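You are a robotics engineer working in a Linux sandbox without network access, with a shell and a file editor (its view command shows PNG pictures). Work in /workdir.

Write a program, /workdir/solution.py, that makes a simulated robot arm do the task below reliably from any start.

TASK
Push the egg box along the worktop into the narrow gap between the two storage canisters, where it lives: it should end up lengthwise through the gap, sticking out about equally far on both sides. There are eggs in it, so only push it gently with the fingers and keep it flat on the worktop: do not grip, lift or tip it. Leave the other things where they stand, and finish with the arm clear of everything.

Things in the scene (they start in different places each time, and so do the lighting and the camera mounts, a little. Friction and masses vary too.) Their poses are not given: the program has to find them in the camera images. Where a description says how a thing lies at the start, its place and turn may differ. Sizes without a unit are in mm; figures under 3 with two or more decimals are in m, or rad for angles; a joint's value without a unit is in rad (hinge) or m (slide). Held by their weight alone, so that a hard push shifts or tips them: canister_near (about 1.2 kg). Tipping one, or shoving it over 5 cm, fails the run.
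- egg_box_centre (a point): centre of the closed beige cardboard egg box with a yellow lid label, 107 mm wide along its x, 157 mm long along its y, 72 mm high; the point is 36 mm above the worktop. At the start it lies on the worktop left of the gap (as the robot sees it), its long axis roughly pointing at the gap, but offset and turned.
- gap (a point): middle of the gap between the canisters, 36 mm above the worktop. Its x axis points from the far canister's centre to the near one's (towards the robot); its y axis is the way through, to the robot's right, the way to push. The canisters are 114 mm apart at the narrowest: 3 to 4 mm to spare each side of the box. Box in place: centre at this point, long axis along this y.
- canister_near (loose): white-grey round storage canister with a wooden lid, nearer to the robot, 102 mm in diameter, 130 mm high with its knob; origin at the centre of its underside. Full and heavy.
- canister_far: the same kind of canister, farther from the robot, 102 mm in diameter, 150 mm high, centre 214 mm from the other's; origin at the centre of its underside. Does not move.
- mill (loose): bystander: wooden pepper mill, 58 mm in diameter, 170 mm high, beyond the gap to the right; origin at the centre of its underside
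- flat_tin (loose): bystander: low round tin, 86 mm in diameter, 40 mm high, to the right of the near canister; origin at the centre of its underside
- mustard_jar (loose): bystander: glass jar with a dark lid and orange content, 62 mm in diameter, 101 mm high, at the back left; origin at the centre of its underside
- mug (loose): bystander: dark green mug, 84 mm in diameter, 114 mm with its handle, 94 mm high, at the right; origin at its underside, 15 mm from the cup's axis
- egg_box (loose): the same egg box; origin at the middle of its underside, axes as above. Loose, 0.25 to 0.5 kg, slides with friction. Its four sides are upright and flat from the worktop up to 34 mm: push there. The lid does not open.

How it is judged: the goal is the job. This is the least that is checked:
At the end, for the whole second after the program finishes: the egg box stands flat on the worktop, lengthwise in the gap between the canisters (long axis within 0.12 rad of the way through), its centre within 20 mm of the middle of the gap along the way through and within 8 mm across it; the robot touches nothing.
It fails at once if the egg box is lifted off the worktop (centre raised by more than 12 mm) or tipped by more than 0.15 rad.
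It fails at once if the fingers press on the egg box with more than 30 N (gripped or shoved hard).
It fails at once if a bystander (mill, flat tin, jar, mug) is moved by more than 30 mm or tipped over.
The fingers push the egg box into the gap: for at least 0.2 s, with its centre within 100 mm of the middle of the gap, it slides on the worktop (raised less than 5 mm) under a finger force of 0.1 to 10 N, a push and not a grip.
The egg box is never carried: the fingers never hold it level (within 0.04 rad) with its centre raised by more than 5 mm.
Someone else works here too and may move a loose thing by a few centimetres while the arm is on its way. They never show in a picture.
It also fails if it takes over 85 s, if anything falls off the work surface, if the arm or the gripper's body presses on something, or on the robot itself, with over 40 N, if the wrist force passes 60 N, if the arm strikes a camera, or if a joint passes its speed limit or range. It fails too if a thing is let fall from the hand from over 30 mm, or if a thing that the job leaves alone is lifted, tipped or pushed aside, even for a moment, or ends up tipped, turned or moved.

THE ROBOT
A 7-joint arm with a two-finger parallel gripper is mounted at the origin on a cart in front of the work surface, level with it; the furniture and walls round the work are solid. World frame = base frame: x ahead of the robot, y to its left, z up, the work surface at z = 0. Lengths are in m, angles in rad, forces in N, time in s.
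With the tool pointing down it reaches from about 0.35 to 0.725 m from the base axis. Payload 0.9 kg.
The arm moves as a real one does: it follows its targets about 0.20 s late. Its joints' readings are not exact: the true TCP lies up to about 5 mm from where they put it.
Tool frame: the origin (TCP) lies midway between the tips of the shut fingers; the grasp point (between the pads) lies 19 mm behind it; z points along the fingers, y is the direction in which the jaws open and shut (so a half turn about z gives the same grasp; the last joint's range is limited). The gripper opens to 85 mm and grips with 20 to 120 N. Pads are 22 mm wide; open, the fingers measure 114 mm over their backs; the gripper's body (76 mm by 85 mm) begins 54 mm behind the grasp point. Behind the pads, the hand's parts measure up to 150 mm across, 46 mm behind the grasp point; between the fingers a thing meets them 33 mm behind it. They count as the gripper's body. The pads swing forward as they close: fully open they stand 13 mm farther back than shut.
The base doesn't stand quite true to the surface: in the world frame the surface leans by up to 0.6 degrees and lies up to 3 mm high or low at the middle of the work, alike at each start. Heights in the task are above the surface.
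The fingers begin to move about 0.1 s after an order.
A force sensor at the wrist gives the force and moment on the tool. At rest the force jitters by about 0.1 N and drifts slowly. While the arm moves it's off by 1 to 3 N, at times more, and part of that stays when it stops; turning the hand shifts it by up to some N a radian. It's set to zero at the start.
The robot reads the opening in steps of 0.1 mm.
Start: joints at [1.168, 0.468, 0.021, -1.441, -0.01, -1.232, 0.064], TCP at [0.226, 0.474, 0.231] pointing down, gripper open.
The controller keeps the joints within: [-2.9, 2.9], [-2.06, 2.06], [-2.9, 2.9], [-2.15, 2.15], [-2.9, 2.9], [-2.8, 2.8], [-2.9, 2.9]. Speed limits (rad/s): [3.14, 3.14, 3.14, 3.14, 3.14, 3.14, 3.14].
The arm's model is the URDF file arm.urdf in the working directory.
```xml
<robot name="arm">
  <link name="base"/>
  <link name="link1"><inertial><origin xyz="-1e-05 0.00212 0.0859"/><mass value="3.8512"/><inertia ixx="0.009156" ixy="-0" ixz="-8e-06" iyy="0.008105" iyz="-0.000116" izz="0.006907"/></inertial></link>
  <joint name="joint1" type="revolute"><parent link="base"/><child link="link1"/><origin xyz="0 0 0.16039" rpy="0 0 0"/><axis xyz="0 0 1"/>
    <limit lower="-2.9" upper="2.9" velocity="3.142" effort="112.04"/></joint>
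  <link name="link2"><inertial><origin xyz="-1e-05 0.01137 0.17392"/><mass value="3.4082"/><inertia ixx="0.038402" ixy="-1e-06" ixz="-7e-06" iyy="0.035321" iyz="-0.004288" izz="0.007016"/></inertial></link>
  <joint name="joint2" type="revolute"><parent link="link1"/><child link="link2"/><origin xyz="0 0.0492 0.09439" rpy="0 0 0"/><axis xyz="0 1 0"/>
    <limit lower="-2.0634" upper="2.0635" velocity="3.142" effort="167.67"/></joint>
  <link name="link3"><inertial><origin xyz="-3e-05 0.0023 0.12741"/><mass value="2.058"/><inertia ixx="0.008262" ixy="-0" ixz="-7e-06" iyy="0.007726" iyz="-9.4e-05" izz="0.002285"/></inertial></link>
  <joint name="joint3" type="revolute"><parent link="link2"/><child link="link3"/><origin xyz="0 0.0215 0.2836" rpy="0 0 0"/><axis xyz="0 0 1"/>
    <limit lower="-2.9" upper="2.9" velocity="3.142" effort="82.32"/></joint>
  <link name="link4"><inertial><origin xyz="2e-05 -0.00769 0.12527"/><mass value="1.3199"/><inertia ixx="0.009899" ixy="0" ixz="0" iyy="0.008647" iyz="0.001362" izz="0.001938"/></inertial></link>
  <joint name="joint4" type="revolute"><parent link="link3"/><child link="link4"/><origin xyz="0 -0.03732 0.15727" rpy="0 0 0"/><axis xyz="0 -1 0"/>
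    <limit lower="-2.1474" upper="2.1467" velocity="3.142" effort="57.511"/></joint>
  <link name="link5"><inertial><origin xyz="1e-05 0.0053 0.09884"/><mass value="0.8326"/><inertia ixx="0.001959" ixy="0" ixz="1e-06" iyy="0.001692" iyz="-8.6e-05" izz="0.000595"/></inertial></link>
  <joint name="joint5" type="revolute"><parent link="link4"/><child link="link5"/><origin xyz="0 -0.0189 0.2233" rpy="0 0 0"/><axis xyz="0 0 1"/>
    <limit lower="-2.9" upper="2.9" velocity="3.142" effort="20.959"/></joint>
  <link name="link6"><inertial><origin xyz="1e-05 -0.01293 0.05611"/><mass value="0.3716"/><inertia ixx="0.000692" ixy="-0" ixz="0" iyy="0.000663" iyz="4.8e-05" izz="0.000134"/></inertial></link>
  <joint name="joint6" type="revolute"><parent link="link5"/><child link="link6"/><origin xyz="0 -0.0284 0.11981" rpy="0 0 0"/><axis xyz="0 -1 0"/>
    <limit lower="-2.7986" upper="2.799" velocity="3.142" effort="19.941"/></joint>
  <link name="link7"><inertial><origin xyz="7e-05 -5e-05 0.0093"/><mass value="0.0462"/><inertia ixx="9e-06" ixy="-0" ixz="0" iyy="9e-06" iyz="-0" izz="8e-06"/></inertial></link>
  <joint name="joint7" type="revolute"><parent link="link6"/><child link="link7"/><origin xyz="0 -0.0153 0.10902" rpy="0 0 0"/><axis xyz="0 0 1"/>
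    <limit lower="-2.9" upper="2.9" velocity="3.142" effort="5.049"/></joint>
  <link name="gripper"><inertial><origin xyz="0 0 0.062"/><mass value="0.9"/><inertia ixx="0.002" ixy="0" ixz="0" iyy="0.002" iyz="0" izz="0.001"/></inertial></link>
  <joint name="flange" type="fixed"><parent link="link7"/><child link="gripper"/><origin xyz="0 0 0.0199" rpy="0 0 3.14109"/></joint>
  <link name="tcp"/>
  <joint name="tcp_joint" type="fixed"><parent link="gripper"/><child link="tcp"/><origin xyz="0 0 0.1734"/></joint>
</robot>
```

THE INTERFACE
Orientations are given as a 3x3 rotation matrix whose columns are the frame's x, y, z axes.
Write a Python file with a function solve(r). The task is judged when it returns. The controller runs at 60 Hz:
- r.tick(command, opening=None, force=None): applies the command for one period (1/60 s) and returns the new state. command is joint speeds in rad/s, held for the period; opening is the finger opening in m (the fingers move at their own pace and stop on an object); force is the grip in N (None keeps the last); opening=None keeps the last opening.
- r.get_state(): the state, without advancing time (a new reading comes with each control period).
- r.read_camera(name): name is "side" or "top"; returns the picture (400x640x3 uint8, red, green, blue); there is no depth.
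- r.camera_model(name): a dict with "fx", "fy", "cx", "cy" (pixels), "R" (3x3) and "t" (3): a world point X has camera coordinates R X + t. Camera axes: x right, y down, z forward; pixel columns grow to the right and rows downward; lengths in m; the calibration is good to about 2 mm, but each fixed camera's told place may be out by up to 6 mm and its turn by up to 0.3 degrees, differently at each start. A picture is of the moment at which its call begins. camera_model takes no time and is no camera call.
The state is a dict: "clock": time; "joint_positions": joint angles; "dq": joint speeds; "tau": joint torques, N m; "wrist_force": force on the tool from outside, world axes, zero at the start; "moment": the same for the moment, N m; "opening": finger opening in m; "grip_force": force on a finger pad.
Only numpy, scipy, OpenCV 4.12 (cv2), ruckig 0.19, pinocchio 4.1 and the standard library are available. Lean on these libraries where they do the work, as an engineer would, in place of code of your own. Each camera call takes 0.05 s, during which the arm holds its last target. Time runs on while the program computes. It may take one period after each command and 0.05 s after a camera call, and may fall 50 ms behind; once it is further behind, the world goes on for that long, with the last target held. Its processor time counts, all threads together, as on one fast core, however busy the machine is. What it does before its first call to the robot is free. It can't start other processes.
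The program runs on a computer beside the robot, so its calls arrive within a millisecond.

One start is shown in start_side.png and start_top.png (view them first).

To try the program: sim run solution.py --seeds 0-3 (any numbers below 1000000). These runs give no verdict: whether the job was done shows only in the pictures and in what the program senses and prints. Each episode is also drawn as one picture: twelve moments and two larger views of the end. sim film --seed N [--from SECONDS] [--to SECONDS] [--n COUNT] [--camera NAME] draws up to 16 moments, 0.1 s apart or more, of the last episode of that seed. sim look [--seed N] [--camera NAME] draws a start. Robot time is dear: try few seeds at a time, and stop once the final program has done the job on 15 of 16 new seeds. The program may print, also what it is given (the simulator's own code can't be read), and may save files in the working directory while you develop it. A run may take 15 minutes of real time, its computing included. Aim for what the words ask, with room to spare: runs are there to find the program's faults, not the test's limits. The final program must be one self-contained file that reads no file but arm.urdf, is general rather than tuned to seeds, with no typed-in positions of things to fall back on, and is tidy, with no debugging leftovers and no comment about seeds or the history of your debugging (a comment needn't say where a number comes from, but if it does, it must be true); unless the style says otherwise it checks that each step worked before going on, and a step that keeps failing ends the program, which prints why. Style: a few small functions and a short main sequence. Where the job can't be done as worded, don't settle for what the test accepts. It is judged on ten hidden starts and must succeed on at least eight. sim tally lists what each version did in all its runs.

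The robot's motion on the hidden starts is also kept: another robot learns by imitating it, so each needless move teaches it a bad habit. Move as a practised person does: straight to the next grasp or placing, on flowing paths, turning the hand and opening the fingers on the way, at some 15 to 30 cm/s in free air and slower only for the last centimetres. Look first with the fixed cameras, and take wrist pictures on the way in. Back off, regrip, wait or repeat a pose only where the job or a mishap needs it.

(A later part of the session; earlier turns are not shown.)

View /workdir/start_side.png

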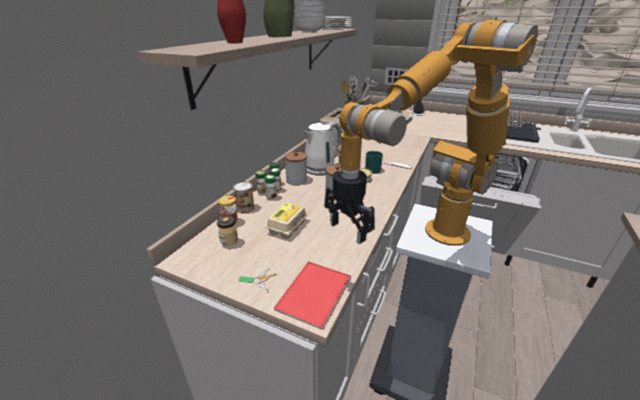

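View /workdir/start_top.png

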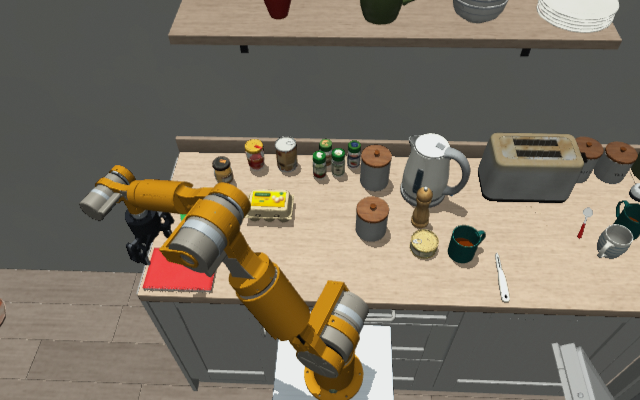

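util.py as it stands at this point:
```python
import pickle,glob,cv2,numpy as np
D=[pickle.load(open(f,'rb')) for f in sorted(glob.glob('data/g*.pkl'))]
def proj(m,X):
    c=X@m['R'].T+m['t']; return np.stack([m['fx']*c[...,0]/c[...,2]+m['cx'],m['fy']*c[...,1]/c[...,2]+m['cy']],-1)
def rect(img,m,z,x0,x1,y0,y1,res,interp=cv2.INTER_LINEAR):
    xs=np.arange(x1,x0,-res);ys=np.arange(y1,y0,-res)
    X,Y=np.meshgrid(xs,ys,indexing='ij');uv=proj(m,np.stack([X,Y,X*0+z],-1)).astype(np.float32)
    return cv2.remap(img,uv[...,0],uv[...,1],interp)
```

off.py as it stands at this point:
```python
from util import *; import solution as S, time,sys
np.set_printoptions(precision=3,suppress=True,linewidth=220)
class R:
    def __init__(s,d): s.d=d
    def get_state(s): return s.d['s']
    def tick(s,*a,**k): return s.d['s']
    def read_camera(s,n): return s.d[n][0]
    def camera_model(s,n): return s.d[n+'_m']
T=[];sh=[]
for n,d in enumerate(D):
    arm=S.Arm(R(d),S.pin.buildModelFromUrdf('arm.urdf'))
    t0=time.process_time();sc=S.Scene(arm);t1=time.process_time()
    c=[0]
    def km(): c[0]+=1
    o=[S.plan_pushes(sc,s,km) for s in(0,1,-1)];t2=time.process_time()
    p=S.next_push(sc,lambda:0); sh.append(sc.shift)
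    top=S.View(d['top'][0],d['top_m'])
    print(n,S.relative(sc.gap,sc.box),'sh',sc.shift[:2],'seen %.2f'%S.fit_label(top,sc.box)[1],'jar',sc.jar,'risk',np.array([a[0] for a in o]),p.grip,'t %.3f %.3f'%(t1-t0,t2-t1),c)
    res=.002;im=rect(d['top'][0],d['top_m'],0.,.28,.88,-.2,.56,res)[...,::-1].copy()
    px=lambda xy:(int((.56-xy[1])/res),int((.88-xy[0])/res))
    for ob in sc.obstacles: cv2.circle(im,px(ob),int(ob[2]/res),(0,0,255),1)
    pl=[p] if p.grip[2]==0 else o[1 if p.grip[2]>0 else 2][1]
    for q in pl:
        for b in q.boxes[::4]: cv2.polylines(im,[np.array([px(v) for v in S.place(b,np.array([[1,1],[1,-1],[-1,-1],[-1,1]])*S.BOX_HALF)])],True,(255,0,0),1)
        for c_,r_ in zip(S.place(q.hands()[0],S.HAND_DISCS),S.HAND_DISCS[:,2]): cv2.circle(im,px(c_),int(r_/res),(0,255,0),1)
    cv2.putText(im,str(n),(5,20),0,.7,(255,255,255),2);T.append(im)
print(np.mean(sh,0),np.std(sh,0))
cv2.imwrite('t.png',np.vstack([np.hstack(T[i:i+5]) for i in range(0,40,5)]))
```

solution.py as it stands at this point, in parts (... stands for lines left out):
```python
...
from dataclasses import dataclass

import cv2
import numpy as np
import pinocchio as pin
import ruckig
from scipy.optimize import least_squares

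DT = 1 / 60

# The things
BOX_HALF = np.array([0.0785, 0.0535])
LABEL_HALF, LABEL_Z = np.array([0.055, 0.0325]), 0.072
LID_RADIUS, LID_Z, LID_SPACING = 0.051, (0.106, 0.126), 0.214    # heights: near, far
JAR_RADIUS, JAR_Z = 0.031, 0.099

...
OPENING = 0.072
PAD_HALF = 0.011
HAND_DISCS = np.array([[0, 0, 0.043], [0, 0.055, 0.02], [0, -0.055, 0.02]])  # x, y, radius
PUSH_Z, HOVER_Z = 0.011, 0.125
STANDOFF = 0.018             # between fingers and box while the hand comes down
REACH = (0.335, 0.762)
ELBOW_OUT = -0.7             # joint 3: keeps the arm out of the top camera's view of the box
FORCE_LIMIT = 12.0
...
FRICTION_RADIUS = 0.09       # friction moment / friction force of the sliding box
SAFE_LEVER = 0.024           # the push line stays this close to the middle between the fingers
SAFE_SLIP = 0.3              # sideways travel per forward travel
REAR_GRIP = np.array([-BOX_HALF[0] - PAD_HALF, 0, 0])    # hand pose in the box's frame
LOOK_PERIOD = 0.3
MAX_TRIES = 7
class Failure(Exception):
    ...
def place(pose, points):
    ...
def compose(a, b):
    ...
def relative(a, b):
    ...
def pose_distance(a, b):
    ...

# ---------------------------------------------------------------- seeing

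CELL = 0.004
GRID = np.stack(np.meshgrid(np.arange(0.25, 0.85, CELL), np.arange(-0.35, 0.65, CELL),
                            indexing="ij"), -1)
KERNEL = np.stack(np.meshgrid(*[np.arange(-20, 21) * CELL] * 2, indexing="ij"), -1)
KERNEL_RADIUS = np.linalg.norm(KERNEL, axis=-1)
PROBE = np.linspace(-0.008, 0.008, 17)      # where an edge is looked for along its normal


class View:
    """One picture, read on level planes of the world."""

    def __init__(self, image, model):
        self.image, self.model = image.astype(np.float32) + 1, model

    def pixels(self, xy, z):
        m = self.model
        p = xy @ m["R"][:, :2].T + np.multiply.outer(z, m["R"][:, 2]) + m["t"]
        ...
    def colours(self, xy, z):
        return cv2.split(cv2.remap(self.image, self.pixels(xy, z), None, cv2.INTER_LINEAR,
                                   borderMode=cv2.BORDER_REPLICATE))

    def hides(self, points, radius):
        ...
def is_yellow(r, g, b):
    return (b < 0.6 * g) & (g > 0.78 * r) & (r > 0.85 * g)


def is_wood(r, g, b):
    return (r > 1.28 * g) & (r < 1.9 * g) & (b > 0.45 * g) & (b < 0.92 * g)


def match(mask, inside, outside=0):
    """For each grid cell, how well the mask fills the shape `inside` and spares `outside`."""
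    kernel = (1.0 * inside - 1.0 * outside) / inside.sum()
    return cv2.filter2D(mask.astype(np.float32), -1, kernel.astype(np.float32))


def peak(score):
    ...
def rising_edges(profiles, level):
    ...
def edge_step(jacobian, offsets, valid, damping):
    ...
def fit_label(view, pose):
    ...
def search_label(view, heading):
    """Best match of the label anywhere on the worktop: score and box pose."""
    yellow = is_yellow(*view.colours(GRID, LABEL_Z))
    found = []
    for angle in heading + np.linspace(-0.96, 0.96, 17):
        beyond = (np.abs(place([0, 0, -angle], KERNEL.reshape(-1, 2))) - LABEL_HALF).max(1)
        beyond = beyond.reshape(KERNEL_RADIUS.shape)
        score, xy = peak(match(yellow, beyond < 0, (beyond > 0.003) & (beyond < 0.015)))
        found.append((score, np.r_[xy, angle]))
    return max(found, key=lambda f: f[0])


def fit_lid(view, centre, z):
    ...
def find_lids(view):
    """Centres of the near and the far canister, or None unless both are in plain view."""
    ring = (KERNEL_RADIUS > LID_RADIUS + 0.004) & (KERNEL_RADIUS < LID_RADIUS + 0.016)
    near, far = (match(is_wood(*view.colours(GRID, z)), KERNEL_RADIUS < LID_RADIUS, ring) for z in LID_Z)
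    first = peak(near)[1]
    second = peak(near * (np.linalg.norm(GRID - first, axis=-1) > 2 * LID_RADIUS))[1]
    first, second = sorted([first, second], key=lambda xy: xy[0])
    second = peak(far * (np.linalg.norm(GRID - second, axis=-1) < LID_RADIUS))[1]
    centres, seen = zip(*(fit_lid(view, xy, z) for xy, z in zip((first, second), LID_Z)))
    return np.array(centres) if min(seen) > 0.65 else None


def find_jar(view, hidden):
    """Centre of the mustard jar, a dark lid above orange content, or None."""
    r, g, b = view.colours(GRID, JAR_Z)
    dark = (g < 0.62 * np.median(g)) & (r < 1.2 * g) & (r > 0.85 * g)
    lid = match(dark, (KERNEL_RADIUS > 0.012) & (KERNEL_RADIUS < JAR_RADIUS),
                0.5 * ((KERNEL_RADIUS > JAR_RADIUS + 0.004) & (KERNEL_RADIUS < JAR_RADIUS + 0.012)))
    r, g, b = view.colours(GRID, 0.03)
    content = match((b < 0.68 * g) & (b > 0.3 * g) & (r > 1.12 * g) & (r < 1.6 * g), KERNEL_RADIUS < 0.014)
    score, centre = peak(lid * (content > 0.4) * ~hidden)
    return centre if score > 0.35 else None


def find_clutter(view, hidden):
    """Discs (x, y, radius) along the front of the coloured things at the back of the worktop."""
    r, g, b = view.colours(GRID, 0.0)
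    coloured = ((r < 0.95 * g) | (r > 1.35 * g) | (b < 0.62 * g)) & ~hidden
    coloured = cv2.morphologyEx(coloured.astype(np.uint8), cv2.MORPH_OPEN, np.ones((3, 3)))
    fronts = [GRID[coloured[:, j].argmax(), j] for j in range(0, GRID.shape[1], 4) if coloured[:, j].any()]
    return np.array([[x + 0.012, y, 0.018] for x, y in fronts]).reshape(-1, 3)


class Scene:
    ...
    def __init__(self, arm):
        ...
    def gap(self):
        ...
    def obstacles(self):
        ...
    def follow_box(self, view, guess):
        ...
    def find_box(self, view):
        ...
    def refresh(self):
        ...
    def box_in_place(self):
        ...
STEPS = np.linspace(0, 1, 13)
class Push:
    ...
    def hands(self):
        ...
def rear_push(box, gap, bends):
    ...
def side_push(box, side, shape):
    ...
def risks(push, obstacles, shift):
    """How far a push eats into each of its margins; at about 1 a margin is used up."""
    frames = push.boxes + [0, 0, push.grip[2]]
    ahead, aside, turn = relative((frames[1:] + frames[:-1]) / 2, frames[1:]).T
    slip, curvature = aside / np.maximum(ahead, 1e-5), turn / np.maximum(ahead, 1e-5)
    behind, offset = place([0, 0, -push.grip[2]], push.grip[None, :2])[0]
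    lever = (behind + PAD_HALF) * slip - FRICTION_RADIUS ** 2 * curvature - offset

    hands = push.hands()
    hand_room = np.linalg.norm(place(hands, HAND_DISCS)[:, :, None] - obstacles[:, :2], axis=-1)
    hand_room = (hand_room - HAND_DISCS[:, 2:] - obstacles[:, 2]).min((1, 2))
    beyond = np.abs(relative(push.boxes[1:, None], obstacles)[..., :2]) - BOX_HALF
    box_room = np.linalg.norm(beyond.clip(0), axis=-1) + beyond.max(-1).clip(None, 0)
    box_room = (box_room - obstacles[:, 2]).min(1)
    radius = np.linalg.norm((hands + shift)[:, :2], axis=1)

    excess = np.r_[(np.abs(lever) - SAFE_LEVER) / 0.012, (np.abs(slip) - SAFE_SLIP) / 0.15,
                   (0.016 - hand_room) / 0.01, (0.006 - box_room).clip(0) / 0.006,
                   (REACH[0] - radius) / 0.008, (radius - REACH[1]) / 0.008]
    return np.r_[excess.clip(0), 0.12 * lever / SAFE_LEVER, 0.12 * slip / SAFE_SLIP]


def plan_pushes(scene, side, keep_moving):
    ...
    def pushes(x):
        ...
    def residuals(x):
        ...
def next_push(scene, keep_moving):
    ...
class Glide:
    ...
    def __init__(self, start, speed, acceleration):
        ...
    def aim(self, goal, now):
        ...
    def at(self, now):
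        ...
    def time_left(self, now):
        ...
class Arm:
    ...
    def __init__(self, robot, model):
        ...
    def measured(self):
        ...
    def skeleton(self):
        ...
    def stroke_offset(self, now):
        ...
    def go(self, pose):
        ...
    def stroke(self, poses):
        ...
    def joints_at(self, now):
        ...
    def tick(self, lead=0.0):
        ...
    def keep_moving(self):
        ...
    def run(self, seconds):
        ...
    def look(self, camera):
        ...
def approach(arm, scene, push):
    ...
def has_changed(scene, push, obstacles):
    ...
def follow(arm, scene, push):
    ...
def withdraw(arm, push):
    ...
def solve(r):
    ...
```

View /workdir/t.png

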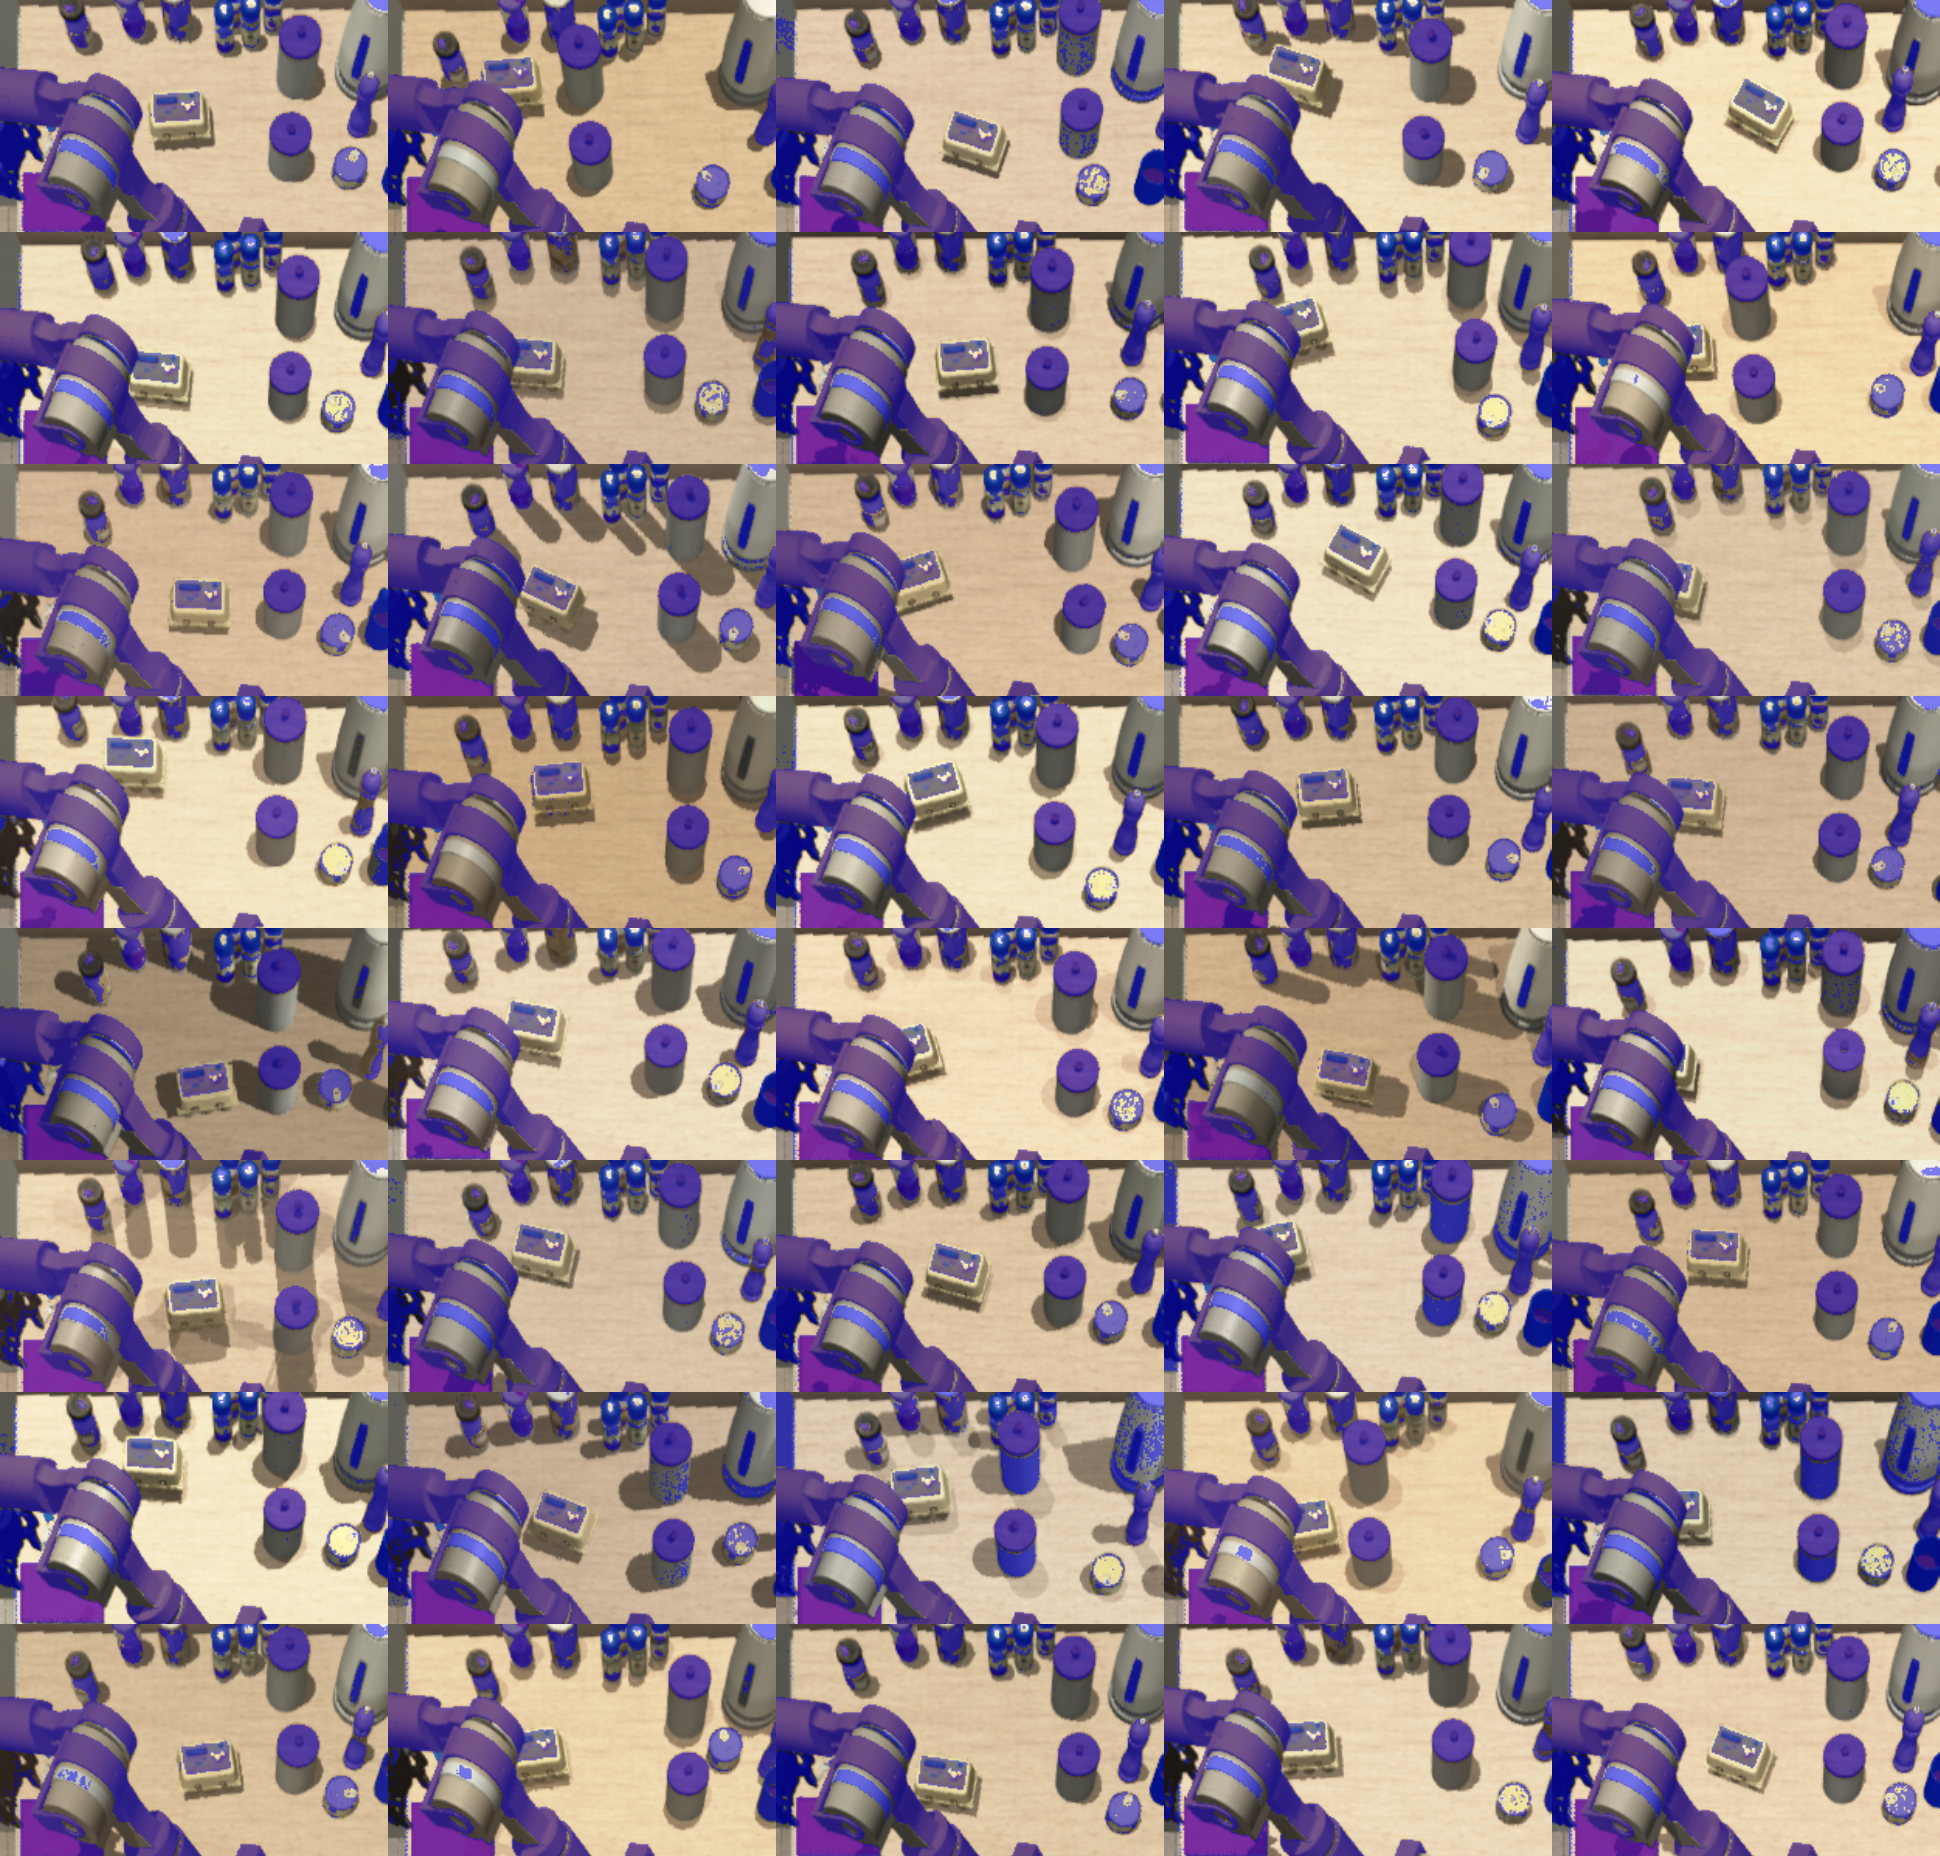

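```bash
cd /workdir; cat > v.py <<'E'
from util import *; import solution as S,time
T=[]
for n,d in enumerate(D):
    T.append(rect(d['top'][0],d['top_m'],.099,.52,.8,.3,.56,.0012)[...,::-1])
cv2.imwrite('z.png',np.vstack([np.hstack(T[i:i+8]) for i in range(0,40,8)]))
v=S.View(d['top'][0],d['top_m'])
def t(n,f):
    t0=time.process_time();[f() for _ in range(5)];print(n,(time.process_time()-t0)/5)
m=S.is_yellow(*v.colours(S.GRID,.072))
for th in(4,0):
  cv2.setNumThreads(th)
  t('view',lambda:S.View(d['top'][0],d['top_m']));t('col',lambda:v.colours(S.GRID,.07));t('match',lambda:S.match(m,S.KERNEL_RADIUS<.05));t('fit',lambda:S.fit_label(v,np.array([.477,.16,-1.9])));t('lids',lambda:S.find_lids(v))
  k=(S.KERNEL_RADIUS<.05).astype(np.float32);mf=m.astype(np.float32);t('mt',lambda:cv2.matchTemplate(mf,k,cv2.TM_CCORR));t('search',lambda:S.search_label(v,-1.57))
E
OMP_NUM_THREADS=1 python v.py
```

View /workdir/z.png

```text
view 0.13107311299999988
col 0.003046205999999785
match 0.012183183200000159
fit 0.004530874399999973
lids 0.03759243960000021
mt 0.0008399862000000979
search 0.23694805260000001
view 0.01939848260000012
col 0.0030283814000000575
match 0.013283510200000136
fit 0.004635601000000022
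lids 0.04224679459999976
mt 0.00037913979999970593
search 0.22995017339999996
```

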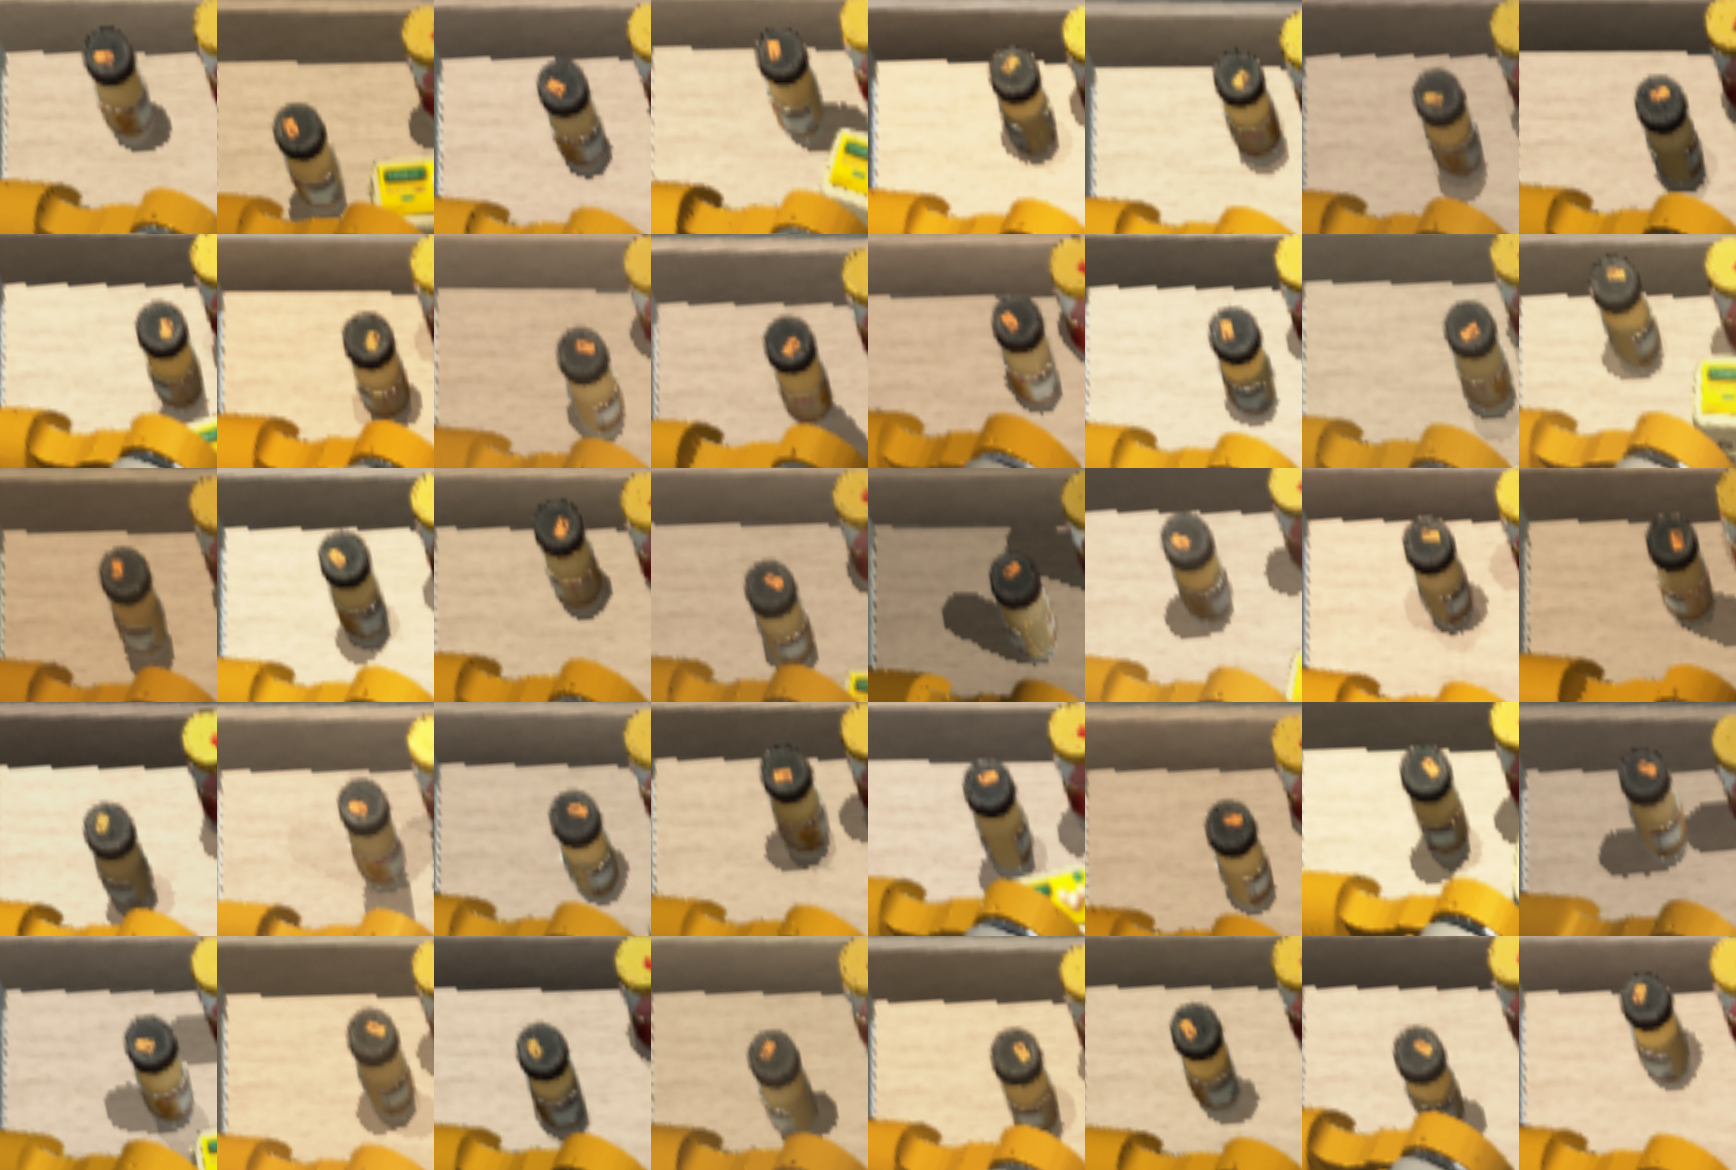

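```bash
cd /workdir; python - <<'E'
s=open('solution.py').read()
def rep(a,b):
    global s
    assert a in s,a
    s=s.replace(a,b)
rep("image.astype(np.float32) + 1, model","image, model")
rep("""        return cv2.split(cv2.remap(self.image, self.pixels(xy, z), None, cv2.INTER_LINEAR,
                                   borderMode=cv2.BORDER_REPLICATE))""","""        patch = cv2.remap(self.image, self.pixels(xy, z), None, cv2.INTER_LINEAR)
        return [channel + np.float32(1) for channel in cv2.split(patch)]""")
rep("""    return cv2.filter2D(mask.astype(np.float32), -1, kernel.astype(np.float32))""","""    padded = np.pad(mask.astype(np.float32), len(kernel) // 2)
    return cv2.matchTemplate(padded, kernel.astype(np.float32), cv2.TM_CCORR)""")
a=s.index("def find_jar");b=s.index("def find_clutter")
s=s[:a]+'''def find_jar(view, hidden):
    """Centre of the mustard jar (a dark lid with an orange sticker, above ochre content) or None."""
    r, g, b = view.colours(GRID, JAR_Z)
    dark = (g < 0.68 * np.median(g)) & (r < 1.2 * g) & (r > 0.9 * g) & (b > 0.7 * g)
    lid = match(dark, ring(0.017, JAR_RADIUS), 0.5 * ring(JAR_RADIUS + 0.004, JAR_RADIUS + 0.012))
    sticker = match((r > 1.15 * g) & (b < 0.65 * g) & (r > np.median(g)), ring(0, 0.017))
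    r, g, b = view.colours(GRID, 0.04)
    content = match((b < 0.72 * g) & (b > 0.3 * g) & (r > 1.08 * g) & (r < 1.5 * g), ring(0, 0.012))
    score, centre = peak(lid * (sticker > 0.04) * (content > 0.4) * ~hidden)
    return centre if score > 0.45 else None


'''+s[b:]
rep('''def match(mask''','''def ring(inner, outer):
    radius = np.linalg.norm(KERNEL, axis=-1)
    return (radius >= inner) & (radius < outer)


def match(mask''')
rep("KERNEL_RADIUS = np.linalg.norm(KERNEL, axis=-1)\n","")
rep("KERNEL_RADIUS.shape","KERNEL.shape[:2]")
rep("""    ring = (KERNEL_RADIUS > LID_RADIUS + 0.004) & (KERNEL_RADIUS < LID_RADIUS + 0.016)
    near, far = (match(is_wood(*view.colours(GRID, z)), KERNEL_RADIUS < LID_RADIUS, ring) for z in LID_Z)
""","""    shape = ring(0, LID_RADIUS), ring(LID_RADIUS + 0.004, LID_RADIUS + 0.016)
    near, far = (match(is_wood(*view.colours(GRID, z)), *shape) for z in LID_Z)
""")
rep("(0.006 - box_room).clip(0) / 0.006","(0.004 - box_room) / 0.004")
rep("DT = 1 / 60\n","cv2.setNumThreads(0)\n\nDT = 1 / 60\n")
open('solution.py','w').write(s)
s=open('off.py').read()
rep("p=S.next_push(sc,lambda:0);","p=min([(o[0][0]-.25 if o[0][0]>.5 else -1,o[0][1])]+o[1:],key=lambda a:a[0])[1][0];")
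open('off.py','w').write(s)
E
OMP_NUM_THREADS=1 python off.py
```

View /workdir/t.png

```text
0 [-0.284 -0.044  0.173] sh [-0.006  0.014] seen 0.96 jar None risk [0.14 0.14 0.14] [-0.089  0.     0.   ] t 0.269 0.167 [185]
1 [-0.181  0.108  0.005] sh [ 0.003 -0.001] seen 0.84 jar None risk [5.414 4.466 0.542] [ 0.     0.065 -1.571] t 0.076 0.126 [113]
2 [-0.265 -0.127 -0.338] sh [0.001 0.001] seen 0.96 jar None risk [8.982 0.063 1.371] [ 0.021 -0.065  1.571] t 0.070 0.198 [190]
3 [-0.329  0.066 -0.225] sh [-0.004  0.011] seen 0.96 jar [0.75  0.406] risk [1.152 1.472 0.019] [-0.01   0.065 -1.571] t 0.080 0.150 [148]
4 [-0.204 -0.035 -0.474] sh [0.002 0.006] seen 0.96 jar None risk [7.29  0.451 1.027] [ 0.021 -0.065  1.571] t 0.073 0.170 [168]
5 [-0.328 -0.095 -0.007] sh [0.005 0.011] seen 0.81 jar None risk [0.4 0.4 0.4] [-0.089  0.     0.   ] t 0.065 0.213 [213]
6 [-0.327 -0.077 -0.086] sh [-0.002  0.003] seen 0.66 jar None risk [0.126 0.    0.122] [-0.089  0.     0.   ] t 0.109 0.268 [273]
7 [-0.204 -0.062  0.155] sh [-0.002  0.003] seen 0.96 jar None risk [0.55  0.098 0.569] [-0.015 -0.065  1.571] t 0.072 0.203 [206]
8 [-0.435  0.006  0.247] sh [-0.  0.] seen 0.59 jar None risk [0.074 0.078 0.011] [-0.089  0.     0.   ] t 0.093 0.258 [250]
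9 [-0.175  0.016 -0.014] sh [ 0.001 -0.002] seen 0.31 jar None risk [0.432 0.511 0.425] [-0.089  0.     0.   ] t 0.087 0.224 [241]
10 [-0.209 -0.104  0.04 ] sh [-0.002  0.009] seen 0.96 jar None risk [3.491 0.184 1.181] [ 0.013 -0.065  1.571] t 0.069 0.175 [168]
11 [-0.318 -0.095 -0.336] sh [0.012 0.003] seen 0.96 jar None risk [4.904 0.314 0.314] [-0.022  0.065 -1.571] t 0.072 0.178 [175]
12 [-0.399  0.042  0.223] sh [0.002 0.002] seen 0.66 jar None risk [0.155 0.155 0.155] [-0.089  0.     0.   ] t 0.064 0.190 [230]
13 [-0.253 -0.018 -0.436] sh [0.001 0.005] seen 0.96 jar None risk [3.889 0.044 0.123] [ 0.022 -0.065  1.571] t 0.068 0.218 [211]
14 [-0.424 -0.059 -0.192] sh [-0.006  0.004] seen 0.31 jar None risk [0.12  0.002 0.12 ] [-0.089  0.     0.   ] t 0.103 0.256 [291]
15 [-0.373  0.044  0.061] sh [-0.002  0.004] seen 0.96 jar None risk [0.165 0.165 0.762] [-0.089  0.     0.   ] t 0.072 0.187 [164]
16 [-0.315  0.031  0.13 ] sh [ 0.004 -0.001] seen 0.71 jar None risk [0.191 0.191 0.191] [-0.089  0.     0.   ] t 0.082 0.215 [195]
17 [-0.299  0.014  0.301] sh [0.002 0.003] seen 0.96 jar None risk [0.121 0.121 0.023] [-0.089  0.     0.   ] t 0.082 0.276 [275]
18 [-0.312 -0.03   0.194] sh [0.001 0.006] seen 0.96 jar None risk [0.248 0.248 0.248] [-0.089  0.     0.   ] t 0.078 0.090 [82]
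19 [-0.375 -0.012 -0.009] sh [0.002 0.002] seen 0.71 jar None risk [0.207 0.207 0.207] [-0.089  0.     0.   ] t 0.076 0.110 [100]
20 [-0.184 -0.109  0.153] sh [0.003 0.003] seen 0.94 jar None risk [4.737 0.215 2.661] [ 0.005 -0.065  1.571] t 0.083 0.209 [181]
21 [-0.333 -0.043 -0.11 ] sh [-0.011  0.005] seen 0.91 jar None risk [0.12 0.   0.12] [-0.089  0.     0.   ] t 0.072 0.322 [324]
22 [-0.409 -0.002  0.234] sh [-0.002  0.008] seen 0.00 jar None risk [0.117 0.074 0.018] [-0.089  0.     0.   ] t 0.092 0.172 [172]
23 [-0.227 -0.131 -0.102] sh [-0.001  0.011] seen 0.81 jar None risk [6.155 0.024 2.41 ] [ 0.008 -0.065  1.571] t 0.066 0.200 [194]
24 [-0.438 -0.088 -0.149] sh [ 0.006 -0.004] seen 0.21 jar None risk [0.252 0.252 0.252] [-0.089  0.     0.   ] t 0.105 0.220 [238]
25 [-0.248 -0.054  0.127] sh [0.002 0.004] seen 0.96 jar None risk [0.385 0.385 0.385] [-0.089  0.     0.   ] t 0.070 0.204 [204]
26 [-0.344  0.036 -0.27 ] sh [0.002 0.007] seen 0.96 jar None risk [0.119 0.119 0.119] [-0.089  0.     0.   ] t 0.064 0.139 [154]
27 [-0.268 -0.052 -0.241] sh [-0.008  0.006] seen 0.96 jar None risk [2.734 0.018 0.123] [ 0.022 -0.065  1.571] t 0.066 0.249 [212]
28 [-0.416 -0.025  0.311] sh [-0.003  0.003] seen 0.00 jar None risk [0.064 0.067 0.019] [-0.089  0.     0.   ] t 0.107 0.275 [250]
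29 [-0.304  0.023 -0.024] sh [0.    0.009] seen 0.94 jar None risk [0.313 0.313 0.313] [-0.089  0.     0.   ] t 0.082 0.123 [100]
30 [-0.327  0.056 -0.07 ] sh [-0.007  0.   ] seen 0.96 jar None risk [0.093 0.103 0.   ] [-0.089  0.     0.   ] t 0.076 0.221 [201]
31 [-0.27  -0.004 -0.39 ] sh [0.008 0.005] seen 0.96 jar None risk [0.287 0.287 0.287] [-0.089  0.     0.   ] t 0.075 0.268 [261]
32 [-0.249  0.022  0.177] sh [-0.  0.] seen 0.87 jar None risk [0.121 0.124 0.072] [-0.089  0.     0.   ] t 0.070 0.192 [225]
33 [-0.155 -0.023  0.139] sh [-0.001  0.005] seen 0.57 jar None risk [0.353 0.33  0.388] [-0.089  0.     0.   ] t 0.094 0.199 [235]
34 [-0.339 -0.015  0.04 ] sh [-0.004  0.003] seen 0.00 jar None risk [0.016 0.001 0.033] [-0.089  0.     0.   ] t 0.095 0.180 [189]
35 [-0.22  -0.087  0.028] sh [-0.004  0.008] seen 0.96 jar None risk [2.377 0.02  1.667] [ 0.001 -0.065  1.571] t 0.067 0.164 [157]
36 [-0.375 -0.017  0.152] sh [0.003 0.002] seen 0.64 jar None risk [0.258 0.258 0.258] [-0.089  0.     0.   ] t 0.102 0.093 [91]
37 [-0.33  -0.108 -0.204] sh [ 0.003 -0.001] seen 0.96 jar None risk [3.294 0.105 0.123] [ 0.015 -0.065  1.571] t 0.079 0.207 [210]
38 [-0.359 -0.056  0.031] sh [-0.005 -0.   ] seen 0.70 jar None risk [0.082 0.    0.09 ] [-0.089  0.     0.   ] t 0.089 0.121 [136]
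39 [-0.263 -0.069 -0.331] sh [0.001 0.003] seen 0.96 jar [0.754 0.406] risk [5.085 0.075 0.469] [ 0.022 -0.065  1.571] t 0.067 0.191 [190]
[-0.     0.004  0.   ] [0.004 0.004 0.   ]
```

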